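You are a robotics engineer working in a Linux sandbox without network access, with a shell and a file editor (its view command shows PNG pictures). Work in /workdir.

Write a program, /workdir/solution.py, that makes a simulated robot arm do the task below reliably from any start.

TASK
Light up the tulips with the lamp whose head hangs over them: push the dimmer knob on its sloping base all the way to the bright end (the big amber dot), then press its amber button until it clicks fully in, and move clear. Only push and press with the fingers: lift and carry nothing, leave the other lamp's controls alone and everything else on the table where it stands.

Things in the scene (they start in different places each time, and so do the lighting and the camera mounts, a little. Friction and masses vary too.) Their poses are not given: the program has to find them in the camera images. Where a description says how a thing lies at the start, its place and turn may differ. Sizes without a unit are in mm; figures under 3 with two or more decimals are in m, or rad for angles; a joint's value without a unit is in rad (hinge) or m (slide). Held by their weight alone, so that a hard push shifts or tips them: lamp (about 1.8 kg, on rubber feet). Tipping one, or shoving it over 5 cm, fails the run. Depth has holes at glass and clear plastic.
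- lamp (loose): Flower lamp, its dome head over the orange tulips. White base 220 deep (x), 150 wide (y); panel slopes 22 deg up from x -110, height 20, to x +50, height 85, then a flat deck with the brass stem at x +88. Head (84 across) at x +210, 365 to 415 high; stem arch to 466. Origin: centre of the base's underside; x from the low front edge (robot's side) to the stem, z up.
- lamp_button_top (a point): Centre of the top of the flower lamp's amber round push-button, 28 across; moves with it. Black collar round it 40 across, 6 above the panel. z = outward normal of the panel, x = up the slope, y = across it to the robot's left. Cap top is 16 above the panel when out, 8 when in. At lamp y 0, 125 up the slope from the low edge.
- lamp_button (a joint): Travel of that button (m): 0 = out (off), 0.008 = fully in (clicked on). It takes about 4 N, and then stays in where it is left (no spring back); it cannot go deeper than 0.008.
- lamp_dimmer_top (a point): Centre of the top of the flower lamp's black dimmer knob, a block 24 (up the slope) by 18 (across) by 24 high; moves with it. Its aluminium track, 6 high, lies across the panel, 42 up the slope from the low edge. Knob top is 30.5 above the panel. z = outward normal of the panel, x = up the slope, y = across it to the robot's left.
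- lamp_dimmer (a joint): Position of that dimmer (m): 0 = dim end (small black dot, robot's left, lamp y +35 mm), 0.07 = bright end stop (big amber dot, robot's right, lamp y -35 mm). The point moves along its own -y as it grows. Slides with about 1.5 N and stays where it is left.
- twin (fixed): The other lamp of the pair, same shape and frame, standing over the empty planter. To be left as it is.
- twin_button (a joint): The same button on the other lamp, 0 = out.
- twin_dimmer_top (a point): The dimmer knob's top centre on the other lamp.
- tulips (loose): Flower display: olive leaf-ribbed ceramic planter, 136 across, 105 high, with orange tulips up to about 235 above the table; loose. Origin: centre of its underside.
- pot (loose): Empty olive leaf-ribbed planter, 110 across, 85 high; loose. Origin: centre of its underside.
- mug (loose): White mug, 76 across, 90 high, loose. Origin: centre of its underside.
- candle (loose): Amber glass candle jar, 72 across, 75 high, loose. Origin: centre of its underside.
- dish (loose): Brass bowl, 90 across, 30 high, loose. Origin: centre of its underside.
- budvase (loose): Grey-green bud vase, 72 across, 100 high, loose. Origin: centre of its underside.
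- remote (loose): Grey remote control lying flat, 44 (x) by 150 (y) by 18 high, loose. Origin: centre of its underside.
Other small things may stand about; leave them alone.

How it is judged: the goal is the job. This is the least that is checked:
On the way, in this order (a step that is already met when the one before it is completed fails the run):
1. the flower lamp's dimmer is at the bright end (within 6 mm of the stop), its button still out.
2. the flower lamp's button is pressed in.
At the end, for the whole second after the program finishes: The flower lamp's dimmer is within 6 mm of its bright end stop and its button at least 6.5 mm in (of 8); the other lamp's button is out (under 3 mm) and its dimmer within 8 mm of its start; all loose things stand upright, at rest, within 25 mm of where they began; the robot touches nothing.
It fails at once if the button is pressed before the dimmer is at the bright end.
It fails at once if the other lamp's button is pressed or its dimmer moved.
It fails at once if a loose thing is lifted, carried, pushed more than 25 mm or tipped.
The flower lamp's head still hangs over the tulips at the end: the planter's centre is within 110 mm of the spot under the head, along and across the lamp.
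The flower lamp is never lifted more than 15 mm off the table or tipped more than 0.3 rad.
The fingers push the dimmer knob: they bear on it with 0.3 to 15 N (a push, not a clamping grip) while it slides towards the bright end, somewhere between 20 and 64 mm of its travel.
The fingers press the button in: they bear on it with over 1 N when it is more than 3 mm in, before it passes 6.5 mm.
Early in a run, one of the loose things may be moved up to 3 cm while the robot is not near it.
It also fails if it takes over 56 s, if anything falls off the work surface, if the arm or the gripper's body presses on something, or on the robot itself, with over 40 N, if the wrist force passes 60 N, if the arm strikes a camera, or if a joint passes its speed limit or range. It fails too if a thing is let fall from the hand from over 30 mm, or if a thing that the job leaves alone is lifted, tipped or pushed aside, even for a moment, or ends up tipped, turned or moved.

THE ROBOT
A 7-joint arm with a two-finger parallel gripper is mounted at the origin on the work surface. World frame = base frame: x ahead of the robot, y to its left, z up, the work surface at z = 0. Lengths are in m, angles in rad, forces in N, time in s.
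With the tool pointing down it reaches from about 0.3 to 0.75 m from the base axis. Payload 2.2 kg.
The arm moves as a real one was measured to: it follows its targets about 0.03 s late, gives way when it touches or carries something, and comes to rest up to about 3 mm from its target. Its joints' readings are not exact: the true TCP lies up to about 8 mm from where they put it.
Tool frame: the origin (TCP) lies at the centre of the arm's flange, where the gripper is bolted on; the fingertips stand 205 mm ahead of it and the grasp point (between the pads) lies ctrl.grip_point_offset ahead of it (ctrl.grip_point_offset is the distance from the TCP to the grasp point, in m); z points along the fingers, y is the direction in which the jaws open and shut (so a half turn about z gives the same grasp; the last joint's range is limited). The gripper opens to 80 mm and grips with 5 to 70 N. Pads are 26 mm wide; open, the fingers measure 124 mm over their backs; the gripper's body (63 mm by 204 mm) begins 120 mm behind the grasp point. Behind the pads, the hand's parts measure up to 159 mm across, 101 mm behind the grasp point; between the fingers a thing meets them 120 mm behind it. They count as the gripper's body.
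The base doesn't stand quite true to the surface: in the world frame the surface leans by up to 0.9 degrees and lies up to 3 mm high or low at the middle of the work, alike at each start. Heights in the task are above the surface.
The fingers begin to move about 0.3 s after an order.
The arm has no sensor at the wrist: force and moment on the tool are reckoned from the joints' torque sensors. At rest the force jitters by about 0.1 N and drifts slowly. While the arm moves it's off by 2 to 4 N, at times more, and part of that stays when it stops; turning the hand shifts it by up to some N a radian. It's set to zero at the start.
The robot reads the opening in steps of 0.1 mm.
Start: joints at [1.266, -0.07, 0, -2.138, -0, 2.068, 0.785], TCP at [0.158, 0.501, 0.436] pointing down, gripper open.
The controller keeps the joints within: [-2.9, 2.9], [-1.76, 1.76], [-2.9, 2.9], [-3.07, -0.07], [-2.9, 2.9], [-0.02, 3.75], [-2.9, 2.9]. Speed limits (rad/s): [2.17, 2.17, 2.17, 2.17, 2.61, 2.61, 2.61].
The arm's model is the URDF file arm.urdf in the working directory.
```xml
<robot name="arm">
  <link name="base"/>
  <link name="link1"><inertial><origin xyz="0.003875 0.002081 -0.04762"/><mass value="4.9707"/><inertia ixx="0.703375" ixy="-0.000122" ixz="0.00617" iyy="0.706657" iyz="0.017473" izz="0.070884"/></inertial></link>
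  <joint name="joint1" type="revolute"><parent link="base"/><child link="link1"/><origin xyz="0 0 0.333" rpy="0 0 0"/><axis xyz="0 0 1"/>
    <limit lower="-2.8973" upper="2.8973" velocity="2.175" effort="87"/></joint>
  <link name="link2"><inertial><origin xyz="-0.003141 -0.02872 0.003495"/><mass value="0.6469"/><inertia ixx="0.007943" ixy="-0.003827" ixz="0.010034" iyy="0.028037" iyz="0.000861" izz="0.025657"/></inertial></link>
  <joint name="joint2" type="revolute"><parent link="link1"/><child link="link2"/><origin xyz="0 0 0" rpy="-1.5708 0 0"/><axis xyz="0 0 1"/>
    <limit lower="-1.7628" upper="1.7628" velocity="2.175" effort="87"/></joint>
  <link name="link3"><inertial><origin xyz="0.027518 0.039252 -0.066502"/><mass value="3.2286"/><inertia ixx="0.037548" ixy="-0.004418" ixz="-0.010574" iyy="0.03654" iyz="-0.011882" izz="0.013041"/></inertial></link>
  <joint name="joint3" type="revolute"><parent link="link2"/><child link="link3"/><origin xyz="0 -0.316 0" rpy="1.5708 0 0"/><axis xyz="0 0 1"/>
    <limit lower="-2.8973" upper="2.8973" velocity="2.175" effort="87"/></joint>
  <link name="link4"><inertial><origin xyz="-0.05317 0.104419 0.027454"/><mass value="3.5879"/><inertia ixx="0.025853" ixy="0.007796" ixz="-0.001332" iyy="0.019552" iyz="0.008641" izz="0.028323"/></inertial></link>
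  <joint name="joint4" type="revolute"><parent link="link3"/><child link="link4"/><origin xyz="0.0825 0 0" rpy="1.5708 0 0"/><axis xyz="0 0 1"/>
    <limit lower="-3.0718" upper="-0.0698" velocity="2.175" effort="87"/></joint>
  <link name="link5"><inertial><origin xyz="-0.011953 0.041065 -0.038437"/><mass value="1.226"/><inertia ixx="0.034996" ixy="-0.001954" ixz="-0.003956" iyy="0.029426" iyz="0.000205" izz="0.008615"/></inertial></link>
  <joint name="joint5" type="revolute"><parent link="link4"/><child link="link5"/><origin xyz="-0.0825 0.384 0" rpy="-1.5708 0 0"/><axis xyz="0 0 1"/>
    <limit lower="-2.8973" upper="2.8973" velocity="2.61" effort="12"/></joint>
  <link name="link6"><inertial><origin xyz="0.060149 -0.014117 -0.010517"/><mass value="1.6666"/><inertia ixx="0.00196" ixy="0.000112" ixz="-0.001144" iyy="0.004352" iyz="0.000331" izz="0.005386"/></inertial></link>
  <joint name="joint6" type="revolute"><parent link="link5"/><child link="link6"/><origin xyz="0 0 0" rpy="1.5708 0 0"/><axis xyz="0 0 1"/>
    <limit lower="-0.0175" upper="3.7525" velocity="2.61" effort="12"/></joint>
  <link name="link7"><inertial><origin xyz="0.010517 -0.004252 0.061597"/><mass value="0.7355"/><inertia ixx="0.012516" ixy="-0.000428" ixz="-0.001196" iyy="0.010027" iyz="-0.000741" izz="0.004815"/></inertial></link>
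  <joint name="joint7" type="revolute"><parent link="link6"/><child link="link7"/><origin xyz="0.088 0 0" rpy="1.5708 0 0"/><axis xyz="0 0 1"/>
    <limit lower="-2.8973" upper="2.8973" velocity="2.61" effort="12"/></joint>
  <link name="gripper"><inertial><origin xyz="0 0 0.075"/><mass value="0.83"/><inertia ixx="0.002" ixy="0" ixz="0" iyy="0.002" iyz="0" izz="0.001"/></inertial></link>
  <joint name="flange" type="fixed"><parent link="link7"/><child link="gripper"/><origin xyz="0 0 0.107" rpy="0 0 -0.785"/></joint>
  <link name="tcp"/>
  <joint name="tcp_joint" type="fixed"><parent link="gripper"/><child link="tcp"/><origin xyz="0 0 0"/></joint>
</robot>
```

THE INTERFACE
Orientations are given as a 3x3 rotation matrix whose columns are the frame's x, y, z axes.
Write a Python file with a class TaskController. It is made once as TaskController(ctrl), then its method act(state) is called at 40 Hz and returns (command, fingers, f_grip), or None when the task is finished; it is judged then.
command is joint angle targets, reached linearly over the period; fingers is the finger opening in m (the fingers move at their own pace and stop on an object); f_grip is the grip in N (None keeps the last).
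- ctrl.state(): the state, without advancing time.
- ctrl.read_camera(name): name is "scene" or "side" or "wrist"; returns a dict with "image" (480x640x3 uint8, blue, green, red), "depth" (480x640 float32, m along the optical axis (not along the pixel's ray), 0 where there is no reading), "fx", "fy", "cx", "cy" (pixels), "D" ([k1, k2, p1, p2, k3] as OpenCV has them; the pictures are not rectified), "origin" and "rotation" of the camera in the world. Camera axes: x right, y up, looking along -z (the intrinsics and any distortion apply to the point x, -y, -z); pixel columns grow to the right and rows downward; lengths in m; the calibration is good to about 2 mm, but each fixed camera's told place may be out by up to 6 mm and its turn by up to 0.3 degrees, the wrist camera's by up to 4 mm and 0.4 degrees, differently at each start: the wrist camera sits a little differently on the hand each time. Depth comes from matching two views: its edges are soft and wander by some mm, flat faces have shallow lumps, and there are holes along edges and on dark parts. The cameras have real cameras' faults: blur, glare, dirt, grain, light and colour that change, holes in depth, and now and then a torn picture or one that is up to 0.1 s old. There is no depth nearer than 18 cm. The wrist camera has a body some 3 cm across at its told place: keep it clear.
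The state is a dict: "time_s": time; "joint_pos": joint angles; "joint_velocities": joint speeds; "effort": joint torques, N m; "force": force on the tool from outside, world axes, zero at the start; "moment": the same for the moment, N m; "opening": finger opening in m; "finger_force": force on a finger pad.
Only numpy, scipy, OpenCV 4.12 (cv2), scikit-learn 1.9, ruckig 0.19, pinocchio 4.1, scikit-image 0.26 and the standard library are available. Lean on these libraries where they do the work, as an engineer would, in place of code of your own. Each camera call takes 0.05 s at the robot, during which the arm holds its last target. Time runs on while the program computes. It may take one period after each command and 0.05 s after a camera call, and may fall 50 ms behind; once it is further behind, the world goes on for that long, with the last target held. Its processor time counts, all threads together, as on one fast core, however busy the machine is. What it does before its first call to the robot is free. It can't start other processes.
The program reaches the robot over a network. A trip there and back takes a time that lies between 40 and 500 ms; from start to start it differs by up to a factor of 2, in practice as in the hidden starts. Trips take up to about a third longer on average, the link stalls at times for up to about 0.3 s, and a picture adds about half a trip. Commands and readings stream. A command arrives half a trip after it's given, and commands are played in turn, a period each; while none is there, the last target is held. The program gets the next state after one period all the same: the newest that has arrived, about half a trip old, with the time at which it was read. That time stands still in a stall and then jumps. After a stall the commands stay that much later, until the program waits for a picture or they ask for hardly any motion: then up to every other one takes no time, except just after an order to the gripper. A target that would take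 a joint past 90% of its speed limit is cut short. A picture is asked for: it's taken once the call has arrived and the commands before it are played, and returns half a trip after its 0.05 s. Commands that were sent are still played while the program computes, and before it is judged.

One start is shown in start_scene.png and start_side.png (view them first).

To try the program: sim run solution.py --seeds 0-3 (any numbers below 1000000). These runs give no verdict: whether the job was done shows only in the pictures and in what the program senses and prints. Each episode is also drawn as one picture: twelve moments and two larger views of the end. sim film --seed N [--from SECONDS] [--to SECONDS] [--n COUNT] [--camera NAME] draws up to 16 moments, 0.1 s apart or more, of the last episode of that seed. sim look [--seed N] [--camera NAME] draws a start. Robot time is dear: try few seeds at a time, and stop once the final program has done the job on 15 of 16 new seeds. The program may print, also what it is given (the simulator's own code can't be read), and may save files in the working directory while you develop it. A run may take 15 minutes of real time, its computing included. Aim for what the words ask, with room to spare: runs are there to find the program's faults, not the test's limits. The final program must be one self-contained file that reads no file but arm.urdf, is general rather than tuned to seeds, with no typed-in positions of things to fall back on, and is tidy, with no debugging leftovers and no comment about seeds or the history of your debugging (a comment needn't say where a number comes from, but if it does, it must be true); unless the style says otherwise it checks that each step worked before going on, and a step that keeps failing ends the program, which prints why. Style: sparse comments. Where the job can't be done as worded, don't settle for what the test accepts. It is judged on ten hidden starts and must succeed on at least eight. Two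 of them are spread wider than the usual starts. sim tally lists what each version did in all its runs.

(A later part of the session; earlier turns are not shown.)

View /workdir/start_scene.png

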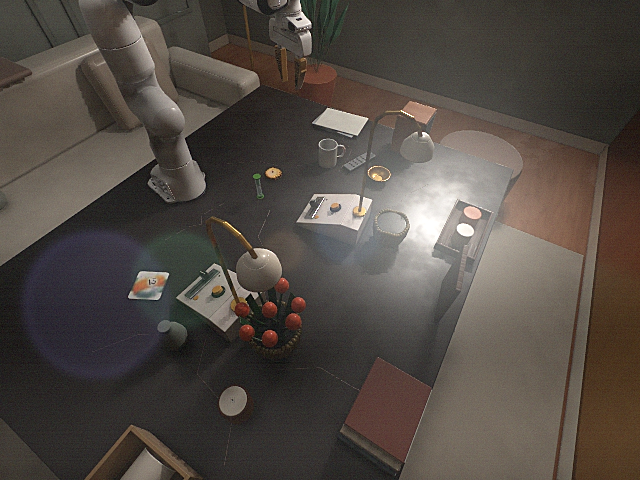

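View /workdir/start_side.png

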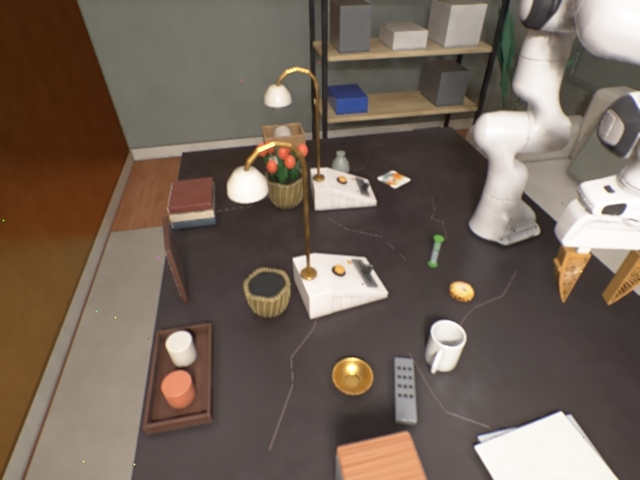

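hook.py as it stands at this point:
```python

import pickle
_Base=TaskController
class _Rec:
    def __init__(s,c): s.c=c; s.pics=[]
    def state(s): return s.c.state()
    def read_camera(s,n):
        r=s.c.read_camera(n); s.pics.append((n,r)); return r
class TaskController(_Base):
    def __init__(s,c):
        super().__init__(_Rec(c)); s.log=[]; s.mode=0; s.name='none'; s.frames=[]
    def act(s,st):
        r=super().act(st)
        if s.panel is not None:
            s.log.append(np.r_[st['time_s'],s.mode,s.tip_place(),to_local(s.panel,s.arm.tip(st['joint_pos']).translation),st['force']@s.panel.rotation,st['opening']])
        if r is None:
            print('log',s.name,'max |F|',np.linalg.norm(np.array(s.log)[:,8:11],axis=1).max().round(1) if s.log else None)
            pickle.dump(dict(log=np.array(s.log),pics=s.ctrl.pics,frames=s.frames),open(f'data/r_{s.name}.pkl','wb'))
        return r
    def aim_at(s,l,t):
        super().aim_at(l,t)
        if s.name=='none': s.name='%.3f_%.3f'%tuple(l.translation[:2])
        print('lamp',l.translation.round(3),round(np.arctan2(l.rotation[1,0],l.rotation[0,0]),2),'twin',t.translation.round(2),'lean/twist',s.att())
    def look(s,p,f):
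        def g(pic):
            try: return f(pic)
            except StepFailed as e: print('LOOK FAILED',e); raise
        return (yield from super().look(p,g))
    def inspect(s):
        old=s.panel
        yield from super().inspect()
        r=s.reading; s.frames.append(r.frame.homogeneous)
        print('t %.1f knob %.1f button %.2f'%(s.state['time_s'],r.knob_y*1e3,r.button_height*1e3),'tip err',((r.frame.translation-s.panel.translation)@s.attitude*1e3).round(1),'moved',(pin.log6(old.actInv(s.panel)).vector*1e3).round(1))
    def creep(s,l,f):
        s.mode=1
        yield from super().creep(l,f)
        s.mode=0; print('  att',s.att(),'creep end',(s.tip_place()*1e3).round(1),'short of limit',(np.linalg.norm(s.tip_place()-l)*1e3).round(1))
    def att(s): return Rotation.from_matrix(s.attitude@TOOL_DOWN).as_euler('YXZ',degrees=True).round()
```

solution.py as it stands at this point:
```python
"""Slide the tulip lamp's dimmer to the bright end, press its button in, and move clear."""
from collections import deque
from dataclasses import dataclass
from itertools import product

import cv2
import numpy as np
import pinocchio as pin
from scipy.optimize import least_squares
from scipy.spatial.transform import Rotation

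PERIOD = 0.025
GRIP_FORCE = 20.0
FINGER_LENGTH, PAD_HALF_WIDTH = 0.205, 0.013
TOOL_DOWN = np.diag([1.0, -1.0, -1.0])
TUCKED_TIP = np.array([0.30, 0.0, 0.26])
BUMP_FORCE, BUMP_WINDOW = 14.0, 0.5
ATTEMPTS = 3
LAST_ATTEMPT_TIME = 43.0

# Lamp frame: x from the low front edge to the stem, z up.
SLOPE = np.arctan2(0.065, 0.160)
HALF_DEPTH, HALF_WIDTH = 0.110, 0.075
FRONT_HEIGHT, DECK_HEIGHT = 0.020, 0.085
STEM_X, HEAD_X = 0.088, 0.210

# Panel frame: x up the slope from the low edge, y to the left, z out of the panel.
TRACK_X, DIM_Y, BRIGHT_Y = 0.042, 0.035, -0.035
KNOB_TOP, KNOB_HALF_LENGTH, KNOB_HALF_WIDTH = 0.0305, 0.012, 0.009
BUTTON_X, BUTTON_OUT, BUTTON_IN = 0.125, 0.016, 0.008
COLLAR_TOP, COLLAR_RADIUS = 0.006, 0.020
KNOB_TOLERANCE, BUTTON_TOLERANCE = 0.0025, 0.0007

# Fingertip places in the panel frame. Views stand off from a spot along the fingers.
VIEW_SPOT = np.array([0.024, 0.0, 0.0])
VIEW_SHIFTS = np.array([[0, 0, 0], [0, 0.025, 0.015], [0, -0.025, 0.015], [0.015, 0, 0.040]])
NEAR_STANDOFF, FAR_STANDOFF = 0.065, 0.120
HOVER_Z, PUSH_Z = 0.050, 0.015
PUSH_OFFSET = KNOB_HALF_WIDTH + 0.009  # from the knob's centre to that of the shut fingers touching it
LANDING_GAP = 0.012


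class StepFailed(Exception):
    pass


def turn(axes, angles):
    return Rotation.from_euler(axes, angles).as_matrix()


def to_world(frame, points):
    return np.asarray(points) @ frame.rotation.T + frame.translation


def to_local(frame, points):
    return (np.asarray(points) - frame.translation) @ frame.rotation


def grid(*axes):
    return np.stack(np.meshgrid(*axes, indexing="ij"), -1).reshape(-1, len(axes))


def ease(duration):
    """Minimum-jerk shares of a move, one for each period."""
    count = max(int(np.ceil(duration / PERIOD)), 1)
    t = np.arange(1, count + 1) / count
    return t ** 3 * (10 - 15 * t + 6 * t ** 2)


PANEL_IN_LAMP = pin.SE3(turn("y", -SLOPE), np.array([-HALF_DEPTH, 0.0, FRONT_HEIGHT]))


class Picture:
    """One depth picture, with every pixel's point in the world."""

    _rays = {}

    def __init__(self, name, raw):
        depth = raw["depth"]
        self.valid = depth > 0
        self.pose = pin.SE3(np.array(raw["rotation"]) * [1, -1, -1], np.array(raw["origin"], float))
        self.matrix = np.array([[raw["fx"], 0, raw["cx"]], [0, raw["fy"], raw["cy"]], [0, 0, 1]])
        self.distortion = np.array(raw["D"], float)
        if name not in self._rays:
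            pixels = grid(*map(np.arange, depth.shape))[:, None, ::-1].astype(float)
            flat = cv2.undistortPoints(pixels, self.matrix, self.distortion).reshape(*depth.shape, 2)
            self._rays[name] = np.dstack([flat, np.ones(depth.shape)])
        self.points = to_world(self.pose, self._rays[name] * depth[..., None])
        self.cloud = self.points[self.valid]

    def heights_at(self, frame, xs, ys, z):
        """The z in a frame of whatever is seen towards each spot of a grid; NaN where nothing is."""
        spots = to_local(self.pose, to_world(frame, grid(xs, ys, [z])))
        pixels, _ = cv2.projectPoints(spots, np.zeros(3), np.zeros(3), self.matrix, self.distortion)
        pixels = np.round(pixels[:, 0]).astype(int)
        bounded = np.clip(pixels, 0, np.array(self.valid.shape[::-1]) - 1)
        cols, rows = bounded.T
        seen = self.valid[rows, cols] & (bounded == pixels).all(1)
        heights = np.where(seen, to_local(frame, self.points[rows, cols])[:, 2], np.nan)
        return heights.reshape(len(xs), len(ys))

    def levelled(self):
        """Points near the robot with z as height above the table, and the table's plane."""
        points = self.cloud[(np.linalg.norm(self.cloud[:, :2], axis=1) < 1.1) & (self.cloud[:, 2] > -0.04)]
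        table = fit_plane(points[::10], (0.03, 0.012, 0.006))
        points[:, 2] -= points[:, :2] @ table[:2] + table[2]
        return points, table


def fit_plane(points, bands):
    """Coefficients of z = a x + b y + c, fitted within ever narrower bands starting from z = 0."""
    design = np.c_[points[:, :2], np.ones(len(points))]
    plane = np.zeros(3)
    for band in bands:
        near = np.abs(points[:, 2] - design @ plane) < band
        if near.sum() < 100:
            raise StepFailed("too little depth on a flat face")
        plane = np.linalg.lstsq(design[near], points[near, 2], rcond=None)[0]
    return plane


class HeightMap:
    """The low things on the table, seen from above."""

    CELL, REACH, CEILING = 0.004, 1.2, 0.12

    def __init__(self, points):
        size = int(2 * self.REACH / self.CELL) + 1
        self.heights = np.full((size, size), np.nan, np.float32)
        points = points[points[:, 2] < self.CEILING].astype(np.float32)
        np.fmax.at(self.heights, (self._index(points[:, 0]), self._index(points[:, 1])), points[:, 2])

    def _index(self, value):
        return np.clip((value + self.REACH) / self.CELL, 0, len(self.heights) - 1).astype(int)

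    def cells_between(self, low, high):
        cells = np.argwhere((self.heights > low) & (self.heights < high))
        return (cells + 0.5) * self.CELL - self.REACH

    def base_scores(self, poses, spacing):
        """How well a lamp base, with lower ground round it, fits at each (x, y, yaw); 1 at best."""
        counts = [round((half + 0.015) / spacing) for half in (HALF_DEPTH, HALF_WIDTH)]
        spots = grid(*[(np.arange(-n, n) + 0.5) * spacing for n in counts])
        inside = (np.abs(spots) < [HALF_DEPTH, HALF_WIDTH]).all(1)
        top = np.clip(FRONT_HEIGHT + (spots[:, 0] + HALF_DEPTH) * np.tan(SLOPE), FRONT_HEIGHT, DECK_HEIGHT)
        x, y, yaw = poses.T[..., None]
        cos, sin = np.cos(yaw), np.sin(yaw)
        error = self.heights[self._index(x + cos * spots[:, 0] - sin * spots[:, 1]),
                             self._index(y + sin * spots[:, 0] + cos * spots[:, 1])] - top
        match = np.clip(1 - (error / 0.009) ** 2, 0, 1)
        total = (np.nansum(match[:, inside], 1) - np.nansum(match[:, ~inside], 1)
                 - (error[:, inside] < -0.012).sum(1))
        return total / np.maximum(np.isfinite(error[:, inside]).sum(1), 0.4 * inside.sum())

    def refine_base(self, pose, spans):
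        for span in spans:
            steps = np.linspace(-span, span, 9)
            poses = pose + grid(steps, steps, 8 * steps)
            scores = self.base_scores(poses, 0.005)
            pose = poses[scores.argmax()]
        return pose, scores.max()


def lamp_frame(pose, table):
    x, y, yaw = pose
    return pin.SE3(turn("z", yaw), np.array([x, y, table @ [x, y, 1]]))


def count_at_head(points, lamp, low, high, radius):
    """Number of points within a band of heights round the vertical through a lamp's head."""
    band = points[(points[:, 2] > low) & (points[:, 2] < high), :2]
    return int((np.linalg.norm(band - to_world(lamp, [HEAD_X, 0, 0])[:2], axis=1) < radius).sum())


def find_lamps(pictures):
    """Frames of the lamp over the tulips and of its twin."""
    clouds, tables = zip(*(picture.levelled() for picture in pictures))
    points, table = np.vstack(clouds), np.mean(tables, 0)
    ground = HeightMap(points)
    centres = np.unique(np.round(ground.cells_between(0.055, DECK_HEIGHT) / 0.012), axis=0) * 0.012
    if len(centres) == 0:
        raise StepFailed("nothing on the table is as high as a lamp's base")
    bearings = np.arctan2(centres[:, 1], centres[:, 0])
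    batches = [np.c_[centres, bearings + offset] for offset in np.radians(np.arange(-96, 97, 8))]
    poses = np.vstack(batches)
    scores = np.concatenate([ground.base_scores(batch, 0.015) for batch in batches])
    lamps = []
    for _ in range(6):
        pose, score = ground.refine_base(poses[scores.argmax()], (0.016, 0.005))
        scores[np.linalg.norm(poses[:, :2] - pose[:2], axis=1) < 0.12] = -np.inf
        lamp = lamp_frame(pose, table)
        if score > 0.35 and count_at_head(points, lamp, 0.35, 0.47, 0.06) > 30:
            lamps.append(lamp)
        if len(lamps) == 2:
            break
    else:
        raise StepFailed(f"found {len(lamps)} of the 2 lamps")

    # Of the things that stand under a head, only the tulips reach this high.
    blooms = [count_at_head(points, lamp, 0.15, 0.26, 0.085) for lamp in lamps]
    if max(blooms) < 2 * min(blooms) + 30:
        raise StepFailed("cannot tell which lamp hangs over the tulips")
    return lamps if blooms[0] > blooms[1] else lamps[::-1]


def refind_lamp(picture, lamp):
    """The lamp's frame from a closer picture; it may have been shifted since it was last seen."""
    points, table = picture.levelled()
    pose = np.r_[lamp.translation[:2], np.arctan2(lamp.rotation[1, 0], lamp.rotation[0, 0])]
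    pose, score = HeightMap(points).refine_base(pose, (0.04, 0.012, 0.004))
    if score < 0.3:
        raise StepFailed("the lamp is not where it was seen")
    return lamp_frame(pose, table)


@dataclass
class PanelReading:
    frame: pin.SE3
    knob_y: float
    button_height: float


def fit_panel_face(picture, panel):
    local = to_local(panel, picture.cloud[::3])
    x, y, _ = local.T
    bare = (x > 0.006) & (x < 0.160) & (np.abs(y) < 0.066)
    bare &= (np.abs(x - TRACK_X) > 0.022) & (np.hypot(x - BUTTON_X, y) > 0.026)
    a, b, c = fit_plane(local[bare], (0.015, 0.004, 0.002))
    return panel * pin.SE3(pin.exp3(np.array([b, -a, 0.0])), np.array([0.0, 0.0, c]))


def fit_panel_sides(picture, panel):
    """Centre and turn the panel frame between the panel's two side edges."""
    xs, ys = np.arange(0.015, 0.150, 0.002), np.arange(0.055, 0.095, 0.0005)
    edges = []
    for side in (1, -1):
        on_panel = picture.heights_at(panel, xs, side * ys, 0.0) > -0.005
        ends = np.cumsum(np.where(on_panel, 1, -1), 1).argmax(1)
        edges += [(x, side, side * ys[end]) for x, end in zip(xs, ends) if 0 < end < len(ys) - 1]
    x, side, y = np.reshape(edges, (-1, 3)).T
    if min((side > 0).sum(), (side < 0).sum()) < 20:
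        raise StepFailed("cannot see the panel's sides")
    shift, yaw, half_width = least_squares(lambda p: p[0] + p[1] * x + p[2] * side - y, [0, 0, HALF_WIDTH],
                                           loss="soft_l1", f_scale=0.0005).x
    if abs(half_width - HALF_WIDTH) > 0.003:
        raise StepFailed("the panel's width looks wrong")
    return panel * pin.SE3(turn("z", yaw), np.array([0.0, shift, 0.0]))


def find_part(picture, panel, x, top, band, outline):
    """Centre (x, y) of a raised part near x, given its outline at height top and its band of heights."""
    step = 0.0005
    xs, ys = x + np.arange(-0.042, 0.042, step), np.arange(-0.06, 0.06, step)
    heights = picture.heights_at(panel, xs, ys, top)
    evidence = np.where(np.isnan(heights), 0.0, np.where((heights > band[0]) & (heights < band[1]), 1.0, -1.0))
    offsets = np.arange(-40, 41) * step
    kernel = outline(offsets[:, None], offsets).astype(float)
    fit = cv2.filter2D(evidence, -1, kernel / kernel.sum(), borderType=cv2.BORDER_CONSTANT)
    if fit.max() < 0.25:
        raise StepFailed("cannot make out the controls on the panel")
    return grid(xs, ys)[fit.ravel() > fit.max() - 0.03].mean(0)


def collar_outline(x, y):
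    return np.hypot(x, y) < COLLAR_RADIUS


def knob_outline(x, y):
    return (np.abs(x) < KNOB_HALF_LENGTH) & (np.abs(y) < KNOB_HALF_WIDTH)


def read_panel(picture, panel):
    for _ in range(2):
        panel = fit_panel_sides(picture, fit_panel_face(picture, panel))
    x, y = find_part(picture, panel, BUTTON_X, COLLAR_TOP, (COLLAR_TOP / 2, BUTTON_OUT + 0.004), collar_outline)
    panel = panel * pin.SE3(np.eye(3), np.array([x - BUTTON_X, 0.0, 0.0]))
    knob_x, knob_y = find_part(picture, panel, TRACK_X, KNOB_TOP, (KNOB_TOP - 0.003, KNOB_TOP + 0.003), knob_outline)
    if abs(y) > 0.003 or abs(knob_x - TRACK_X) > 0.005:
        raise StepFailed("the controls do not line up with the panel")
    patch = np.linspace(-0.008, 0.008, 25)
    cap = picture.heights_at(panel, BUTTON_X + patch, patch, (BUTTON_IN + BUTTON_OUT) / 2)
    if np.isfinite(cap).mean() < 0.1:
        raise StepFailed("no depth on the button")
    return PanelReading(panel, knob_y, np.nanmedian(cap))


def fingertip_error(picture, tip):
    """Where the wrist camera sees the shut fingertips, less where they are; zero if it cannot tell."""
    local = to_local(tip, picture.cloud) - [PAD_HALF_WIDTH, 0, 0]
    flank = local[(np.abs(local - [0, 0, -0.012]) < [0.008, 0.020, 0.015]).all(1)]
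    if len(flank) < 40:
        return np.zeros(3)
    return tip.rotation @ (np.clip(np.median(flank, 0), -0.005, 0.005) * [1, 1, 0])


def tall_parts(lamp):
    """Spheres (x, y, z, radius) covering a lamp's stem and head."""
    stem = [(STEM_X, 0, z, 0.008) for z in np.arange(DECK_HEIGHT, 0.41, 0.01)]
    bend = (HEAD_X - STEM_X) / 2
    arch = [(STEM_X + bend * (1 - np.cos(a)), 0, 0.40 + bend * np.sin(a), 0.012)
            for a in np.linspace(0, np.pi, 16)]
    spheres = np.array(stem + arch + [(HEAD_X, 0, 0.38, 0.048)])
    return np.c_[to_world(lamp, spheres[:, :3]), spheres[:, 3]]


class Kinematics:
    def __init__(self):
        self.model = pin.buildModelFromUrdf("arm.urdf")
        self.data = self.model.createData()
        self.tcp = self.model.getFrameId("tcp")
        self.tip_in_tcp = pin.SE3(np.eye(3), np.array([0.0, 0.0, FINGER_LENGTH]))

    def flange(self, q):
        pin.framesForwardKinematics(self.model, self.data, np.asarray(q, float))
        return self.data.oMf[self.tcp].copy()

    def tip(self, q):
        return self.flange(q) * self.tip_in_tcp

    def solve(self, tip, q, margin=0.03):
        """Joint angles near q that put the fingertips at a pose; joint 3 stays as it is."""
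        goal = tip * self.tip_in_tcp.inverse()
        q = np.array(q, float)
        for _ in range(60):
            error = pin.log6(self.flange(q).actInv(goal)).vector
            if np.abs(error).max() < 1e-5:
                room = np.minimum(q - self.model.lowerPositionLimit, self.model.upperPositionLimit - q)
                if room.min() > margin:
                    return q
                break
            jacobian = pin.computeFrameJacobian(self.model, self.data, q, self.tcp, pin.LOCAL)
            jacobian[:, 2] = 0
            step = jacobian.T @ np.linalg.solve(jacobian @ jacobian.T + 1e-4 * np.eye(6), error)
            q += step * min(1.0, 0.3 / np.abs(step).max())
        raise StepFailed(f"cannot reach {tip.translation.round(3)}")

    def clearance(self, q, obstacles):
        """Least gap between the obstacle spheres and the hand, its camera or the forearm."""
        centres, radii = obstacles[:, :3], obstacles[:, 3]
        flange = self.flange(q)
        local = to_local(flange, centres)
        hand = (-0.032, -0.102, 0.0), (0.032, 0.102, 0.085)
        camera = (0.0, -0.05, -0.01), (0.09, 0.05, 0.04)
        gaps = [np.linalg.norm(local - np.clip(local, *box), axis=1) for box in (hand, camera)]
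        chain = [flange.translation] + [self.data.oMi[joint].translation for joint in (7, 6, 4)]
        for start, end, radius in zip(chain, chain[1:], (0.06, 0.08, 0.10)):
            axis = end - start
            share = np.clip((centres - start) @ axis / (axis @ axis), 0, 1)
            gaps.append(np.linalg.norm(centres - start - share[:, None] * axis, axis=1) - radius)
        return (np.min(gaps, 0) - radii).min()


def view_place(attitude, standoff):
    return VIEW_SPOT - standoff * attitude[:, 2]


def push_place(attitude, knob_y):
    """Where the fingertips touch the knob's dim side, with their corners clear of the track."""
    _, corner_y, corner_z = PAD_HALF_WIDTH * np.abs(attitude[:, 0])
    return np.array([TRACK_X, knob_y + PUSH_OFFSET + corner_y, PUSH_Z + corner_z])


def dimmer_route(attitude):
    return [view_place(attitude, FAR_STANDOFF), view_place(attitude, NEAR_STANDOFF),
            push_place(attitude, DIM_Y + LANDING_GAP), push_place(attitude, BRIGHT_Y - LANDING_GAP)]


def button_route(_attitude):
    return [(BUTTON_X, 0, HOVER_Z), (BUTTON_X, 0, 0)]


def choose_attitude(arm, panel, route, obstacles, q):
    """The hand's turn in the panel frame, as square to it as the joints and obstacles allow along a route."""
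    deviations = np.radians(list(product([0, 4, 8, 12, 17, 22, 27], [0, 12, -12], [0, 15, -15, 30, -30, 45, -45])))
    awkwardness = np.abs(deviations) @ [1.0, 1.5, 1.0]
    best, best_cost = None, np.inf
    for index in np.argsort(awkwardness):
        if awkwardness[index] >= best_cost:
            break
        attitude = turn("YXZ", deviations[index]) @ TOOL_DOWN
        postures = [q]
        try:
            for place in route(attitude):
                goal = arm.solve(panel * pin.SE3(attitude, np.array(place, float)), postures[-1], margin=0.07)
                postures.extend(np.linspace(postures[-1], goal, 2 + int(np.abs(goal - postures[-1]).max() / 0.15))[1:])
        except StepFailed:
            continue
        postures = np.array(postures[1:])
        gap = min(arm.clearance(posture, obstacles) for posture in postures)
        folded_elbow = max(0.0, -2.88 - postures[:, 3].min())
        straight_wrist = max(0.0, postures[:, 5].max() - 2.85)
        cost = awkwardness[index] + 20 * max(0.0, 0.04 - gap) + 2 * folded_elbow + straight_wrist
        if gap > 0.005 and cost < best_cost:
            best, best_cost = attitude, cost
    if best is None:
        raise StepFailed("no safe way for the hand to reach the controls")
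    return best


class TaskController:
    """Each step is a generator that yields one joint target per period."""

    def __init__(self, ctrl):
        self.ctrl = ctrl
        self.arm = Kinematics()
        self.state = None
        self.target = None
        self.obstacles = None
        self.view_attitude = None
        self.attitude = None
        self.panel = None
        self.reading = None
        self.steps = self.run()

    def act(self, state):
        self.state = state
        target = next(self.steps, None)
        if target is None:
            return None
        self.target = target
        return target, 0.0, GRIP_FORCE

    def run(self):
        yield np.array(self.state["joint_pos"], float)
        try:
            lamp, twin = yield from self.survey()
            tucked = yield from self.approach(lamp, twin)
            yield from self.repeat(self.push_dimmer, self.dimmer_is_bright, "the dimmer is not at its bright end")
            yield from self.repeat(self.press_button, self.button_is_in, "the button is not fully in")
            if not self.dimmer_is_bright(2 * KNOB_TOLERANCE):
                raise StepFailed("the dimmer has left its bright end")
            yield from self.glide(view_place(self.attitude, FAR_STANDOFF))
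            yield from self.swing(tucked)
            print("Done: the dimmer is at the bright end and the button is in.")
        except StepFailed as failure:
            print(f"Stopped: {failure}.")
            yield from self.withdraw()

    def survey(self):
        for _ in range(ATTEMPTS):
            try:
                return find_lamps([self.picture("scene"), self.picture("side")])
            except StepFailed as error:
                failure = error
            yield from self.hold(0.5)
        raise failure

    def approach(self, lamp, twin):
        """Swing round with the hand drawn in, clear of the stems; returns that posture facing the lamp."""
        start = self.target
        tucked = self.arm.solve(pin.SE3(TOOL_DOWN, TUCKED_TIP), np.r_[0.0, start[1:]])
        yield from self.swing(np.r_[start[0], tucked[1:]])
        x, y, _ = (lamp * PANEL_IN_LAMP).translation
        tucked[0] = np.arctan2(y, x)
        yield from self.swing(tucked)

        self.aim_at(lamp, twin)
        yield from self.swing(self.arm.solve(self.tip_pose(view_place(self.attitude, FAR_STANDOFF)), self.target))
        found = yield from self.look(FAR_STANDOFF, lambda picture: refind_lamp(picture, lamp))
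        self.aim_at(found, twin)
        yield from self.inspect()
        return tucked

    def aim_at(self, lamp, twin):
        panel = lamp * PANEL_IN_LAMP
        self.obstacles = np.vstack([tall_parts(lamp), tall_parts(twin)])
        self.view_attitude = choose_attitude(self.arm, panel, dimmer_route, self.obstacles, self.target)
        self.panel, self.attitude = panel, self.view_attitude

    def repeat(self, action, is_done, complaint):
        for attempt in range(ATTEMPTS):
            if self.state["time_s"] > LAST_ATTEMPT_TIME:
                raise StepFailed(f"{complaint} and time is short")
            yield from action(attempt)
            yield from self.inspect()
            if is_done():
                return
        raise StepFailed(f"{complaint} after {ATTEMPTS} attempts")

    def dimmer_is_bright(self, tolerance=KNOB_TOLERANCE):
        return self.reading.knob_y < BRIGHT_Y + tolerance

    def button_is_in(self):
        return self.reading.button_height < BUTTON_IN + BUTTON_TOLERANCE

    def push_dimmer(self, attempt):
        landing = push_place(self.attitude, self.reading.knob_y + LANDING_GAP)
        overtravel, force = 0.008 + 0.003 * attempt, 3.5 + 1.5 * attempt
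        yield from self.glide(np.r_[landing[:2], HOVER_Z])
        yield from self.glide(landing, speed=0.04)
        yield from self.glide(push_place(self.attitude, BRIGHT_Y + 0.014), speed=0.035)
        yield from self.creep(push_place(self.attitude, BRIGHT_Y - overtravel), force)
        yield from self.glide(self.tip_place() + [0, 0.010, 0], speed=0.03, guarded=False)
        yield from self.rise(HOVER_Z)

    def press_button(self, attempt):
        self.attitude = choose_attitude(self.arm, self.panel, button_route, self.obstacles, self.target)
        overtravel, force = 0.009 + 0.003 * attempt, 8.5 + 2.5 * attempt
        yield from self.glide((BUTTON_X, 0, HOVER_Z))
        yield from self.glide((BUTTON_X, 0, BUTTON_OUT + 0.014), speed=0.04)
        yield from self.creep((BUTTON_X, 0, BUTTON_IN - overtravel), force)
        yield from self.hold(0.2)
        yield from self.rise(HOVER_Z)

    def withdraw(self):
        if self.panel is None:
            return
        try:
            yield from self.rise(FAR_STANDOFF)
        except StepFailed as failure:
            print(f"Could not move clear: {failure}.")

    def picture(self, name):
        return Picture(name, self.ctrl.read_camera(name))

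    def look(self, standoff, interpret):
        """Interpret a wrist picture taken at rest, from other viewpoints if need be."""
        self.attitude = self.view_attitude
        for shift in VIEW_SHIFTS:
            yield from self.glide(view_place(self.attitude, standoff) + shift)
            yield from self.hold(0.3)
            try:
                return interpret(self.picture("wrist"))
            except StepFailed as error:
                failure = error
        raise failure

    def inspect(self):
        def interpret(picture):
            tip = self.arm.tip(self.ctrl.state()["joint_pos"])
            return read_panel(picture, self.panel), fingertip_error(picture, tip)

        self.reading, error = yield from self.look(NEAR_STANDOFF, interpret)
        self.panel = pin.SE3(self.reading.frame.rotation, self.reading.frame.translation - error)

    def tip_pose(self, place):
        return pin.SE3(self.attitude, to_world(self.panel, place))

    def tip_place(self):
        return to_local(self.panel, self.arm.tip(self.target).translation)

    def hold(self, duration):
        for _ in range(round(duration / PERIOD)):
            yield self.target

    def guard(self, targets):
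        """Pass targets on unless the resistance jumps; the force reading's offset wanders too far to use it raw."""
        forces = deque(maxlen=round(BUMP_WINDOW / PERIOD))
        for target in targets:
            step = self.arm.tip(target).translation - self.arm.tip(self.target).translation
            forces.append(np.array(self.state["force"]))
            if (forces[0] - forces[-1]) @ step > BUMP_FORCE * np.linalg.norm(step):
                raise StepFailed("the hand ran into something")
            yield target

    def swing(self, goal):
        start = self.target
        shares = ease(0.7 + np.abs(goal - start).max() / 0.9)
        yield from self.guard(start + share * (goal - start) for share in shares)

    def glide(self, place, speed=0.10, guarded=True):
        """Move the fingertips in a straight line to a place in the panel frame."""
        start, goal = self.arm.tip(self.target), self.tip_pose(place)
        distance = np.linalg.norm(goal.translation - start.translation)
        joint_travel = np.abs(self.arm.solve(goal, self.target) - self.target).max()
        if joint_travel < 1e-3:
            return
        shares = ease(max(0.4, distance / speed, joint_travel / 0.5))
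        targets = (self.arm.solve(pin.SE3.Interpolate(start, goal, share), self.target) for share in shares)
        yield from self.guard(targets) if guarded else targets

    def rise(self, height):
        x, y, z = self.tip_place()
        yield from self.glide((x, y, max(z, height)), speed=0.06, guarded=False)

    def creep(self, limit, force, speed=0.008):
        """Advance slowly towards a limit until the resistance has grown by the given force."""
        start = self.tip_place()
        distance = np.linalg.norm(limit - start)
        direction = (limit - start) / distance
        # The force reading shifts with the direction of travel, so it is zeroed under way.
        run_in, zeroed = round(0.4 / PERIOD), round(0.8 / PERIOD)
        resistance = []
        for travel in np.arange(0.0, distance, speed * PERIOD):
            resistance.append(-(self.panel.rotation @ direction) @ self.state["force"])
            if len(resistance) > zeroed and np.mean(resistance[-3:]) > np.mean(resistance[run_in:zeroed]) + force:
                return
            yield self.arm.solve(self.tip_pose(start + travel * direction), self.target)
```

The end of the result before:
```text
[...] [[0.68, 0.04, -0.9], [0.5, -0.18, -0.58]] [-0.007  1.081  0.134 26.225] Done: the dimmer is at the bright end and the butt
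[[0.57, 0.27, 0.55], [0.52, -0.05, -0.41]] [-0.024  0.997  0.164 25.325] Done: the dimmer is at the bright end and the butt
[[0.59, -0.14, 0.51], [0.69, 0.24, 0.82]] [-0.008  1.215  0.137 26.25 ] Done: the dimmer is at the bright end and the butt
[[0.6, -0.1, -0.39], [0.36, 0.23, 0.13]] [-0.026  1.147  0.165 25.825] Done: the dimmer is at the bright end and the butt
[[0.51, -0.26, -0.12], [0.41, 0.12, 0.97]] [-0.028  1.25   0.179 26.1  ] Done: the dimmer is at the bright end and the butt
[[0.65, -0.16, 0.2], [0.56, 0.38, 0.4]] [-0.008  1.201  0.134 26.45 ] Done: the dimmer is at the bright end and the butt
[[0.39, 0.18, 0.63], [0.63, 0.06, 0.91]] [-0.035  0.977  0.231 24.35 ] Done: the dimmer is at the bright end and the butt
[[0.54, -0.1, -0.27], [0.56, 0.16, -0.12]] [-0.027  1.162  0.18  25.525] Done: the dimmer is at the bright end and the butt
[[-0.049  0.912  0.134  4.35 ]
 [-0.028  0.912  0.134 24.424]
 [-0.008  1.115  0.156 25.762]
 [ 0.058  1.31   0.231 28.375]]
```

```bash
cd /workdir; grep -n -A1 "def tip_pose" solution.py; sed -i 's/return pin.SE3(self.attitude, to_world(self.panel, place))/return self.panel * pin.SE3(self.attitude, np.array(place, float))/' solution.py; sed -i 's/s.panel.translation)@s.attitude/s.panel.translation)@s.panel.rotation@s.attitude/' hook.py; grep -n -A1 "def tip_pose" solution.py; python t4.py | tail -n +15 | tail -40
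```

```text
536:    def tip_pose(self, place):
537-        return pin.SE3(self.attitude, to_world(self.panel, place))
536:    def tip_pose(self, place):
537-        return self.panel * pin.SE3(self.attitude, np.array(place, float))
[[0.65, -0.32, 0.02], [0.37, -0.21, 0.77]] [0.058 1.245 0.231 4.35 ] Stopped: no safe way for the hand to reach the con
[[0.35, -0.31, -0.13], [0.66, 0.09, -0.35]] [0.137 1.306 0.137 9.7  ] Stopped: cannot reach [ 0.266 -0.234  0.082].
[[0.37, -0.27, 0.07], [0.43, 0.19, -0.95]] [0.094 1.287 0.138 9.8  ] Stopped: cannot reach [ 0.274 -0.215  0.082].
[[0.39, -0.26, 0.04], [0.6, 0.0, 0.23]] [0.134 1.286 0.137 9.6  ] Stopped: cannot reach [ 0.293 -0.195  0.082].
[[0.35, -0.29, 0.06], [0.49, 0.09, -0.41]] [0.119 1.299 0.134 9.95 ] Stopped: cannot reach [ 0.255 -0.234  0.082].
[[ 0.03   0.912  0.134  4.35 ]
 [ 0.04   0.924  0.134 24.099]
 [ 0.053  1.195  0.151 25.975]
 [ 0.137  1.318  0.231 29.95 ]]
```

```bash
cd /workdir; python - <<'E'
s=open('solution.py').read()
i=s.index("def dimmer_route");j=s.index("def button_route")
s=s[:i]+'''def above(place):
    return np.r_[place[:2], HOVER_Z]


def dimmer_route(attitude):
    first, last = push_place(attitude, DIM_Y + LANDING_GAP), push_place(attitude, BRIGHT_Y - LANDING_GAP)
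    views = [view_place(attitude, FAR_STANDOFF), view_place(attitude, NEAR_STANDOFF)]
    return views + [above(first), first, last, above(last)]


'''+s[j:]
s=s.replace("self.glide(np.r_[landing[:2], HOVER_Z])","self.glide(above(landing))").replace("2 * folded_elbow","4 * folded_elbow")
open('solution.py','w').write(s)
E
python t4.py | tail -n +15 | tail -20; cat solution.py hook.py > dev.py; sim run dev.py --seeds 6,4,11,18
```

```text
[[0.65, -0.32, 0.02], [0.37, -0.21, 0.77]] [0.058 1.245 0.231 4.35 ] Stopped: no safe way for the hand to reach the con
[[ 0.03   0.912  0.134  4.35 ]
 [ 0.04   0.924  0.134 24.325]
 [ 0.053  1.195  0.158 26.   ]
 [ 0.058  1.318  0.231 29.95 ]]
seed 6: ran (26.72 s, 0.79 s of it while the program computed)
  peaks (forces smoothed over 0.04 s; joint_speed as a share of its limit): {'wrist_N': 15.3, 'joint_speed': 0.43}
  printed:
    lamp [ 0.46   0.239 -0.005] -0.0 twin [ 0.54 -0.19  0.  ] lean/twist [4. 0. 0.]
    lamp [0.46  0.236 0.002] -0.0 twin [ 0.54 -0.19  0.  ] lean/twist [4. 0. 0.]
    t 7.1 knob 22.8 button 16.08 tip err [-0.6 -0.2 -0. ] moved [  3.9  -3.3  -3.2   3.2 -13.4  30.6]
      att [4. 0. 0.] creep end [ 42.  -25.   15.9] short of limit 0.0
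    t 14.8 knob -34.5 button 15.96 tip err [-0.7 -0.2  0. ] moved [ 0.4 -0.   0.  -0.6  0.4 -2.6]
      att [0. 0. 0.] creep end [125.   -0.   -0.4] short of limit 0.6
    t 22.8 knob -34.1 button 7.97 tip err [-0.6  0.1 -0. ] moved [-0.2  0.3 -0.  -0.1 -0.4 -1.1]
    Done: the dimmer is at the bright end and the button is in.
    log 0.460_0.239 max |F| 18.6
seed 4: ran (25.27 s, 0.78 s of it while the program computed)
  peaks (forces smoothed over 0.04 s; joint_speed as a share of its limit): {'wrist_N': 12.69, 'joint_speed': 0.5}
  printed:
    lamp [ 0.603  0.066 -0.004] -0.02 twin [ 0.53 -0.12 -0.  ] lean/twist [12.  0.  0.]
    lamp [0.606 0.07  0.   ] -0.03 twin [ 0.53 -0.12 -0.  ] lean/twist [8. 0. 0.]
    t 7.3 knob 27.8 button 15.94 tip err [ 0.5 -1.7 -0. ] moved [  5.6  -0.6  -3.9 -12.8 -14.   -4.5]
      att [8. 0. 0.] creep end [ 42.  -20.6  16.8] short of limit 4.4
    t 14.6 knob -34.2 button 15.99 tip err [ 0.3 -1.7  0. ] moved [ 0.5 -1.8 -0.1  1.9  0.2  4.9]
      att [0. 0. 0.] creep end [125.   -0.    6.4] short of limit 7.4
    t 21.5 knob -34.4 button 7.86 tip err [ 0.6 -1.7  0. ] moved [-0.3  0.1  0.   0.3 -0.1 -0.2]
    Done: the dimmer is at the bright end and the button is in.
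    log 0.603_0.067 max |F| 13.0
seed 11: ran (26.63 s, 0.9 s of it while the program computed)
  peaks (forces smoothed over 0.04 s; joint_speed as a share of its limit): {'wrist_N': 11.31, 'joint_speed': 0.45}
  printed:
    lamp [0.569 0.192 0.001] -0.39 twin [ 0.56 -0.03  0.  ] lean/twist [0. 0. 0.]
    lamp [ 0.56   0.191 -0.   ] -0.36 twin [ 0.56 -0.03  0.  ] lean/twist [0. 0. 0.]
    t 8.0 knob 4.3 button 16.04 tip err [-3.5 -0.2 -0.1] moved [ 10.2  -1.7  -4.9  -5.7 -16.9   5.8]
      att [0. 0. 0.] creep end [ 42.  -21.6  15. ] short of limit 3.4
    t 14.7 knob -34.7 button 16.08 tip err [-3.2  0.4 -0. ] moved [-0.   0.6 -0.  -0.1 -0.5 -1.3]
      att [0. 0. 0.] creep end [125.   -0.    4.2] short of limit 5.2
    t 22.1 knob -34.5 button 8.04 tip err [-3.4  0.2 -0. ] moved [ 0.2 -0.3  0.   0.1  0.2  2.1]
    Done: the dimmer is at the bright end and the button is in.
    log 0.569_0.192 max |F| 13.4
seed 18: ran (26.69 s, 0.76 s of it while the program computed)
  peaks (forces smoothed over 0.04 s; joint_speed as a share of its limit): {'wrist_N': 12.47, 'joint_speed': 0.57}
  printed:
    lamp [ 0.471 -0.25  -0.004] -0.77 twin [ 0.58  0.2  -0.01] lean/twist [12.  0.  0.]
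    lamp [ 0.466 -0.254  0.008] -0.76 twin [ 0.58  0.2  -0.01] lean/twist [12.  0.  0.]
    t 7.7 knob 29.3 button 16.03 tip err [-2.5 -0.5 -0.1] moved [  6.9  -3.1  -4.9   9.8 -19.6  21.6]
      att [12.  0.  0.] creep end [ 42.  -25.   17.7] short of limit 0.0
    t 15.5 knob -34.0 button 15.95 tip err [-2.6 -0.4 -0. ] moved [ 0.1 -2.4 -0.1  2.2 -0.2  8.5]
      att [0. 0. 0.] creep end [125.   -0.    0.6] short of limit 1.6
    t 23.1 knob -34.4 button 7.93 tip err [-2.8 -0.4  0. ] moved [ 0.3  0.  -0.   0.2  0.6 -0.7]
    Done: the dimmer is at the bright end and the button is in.
    log 0.471_-0.249 max |F| 10.8
seed 4 drawn, picture: /workdir/pics/film_18_4.png
seed 6 drawn, picture: /workdir/pics/film_18_6.png
seed 11 drawn, picture: /workdir/pics/film_18_11.png
seed 18 drawn, picture: /workdir/pics/film_18_18.png
4 run
```

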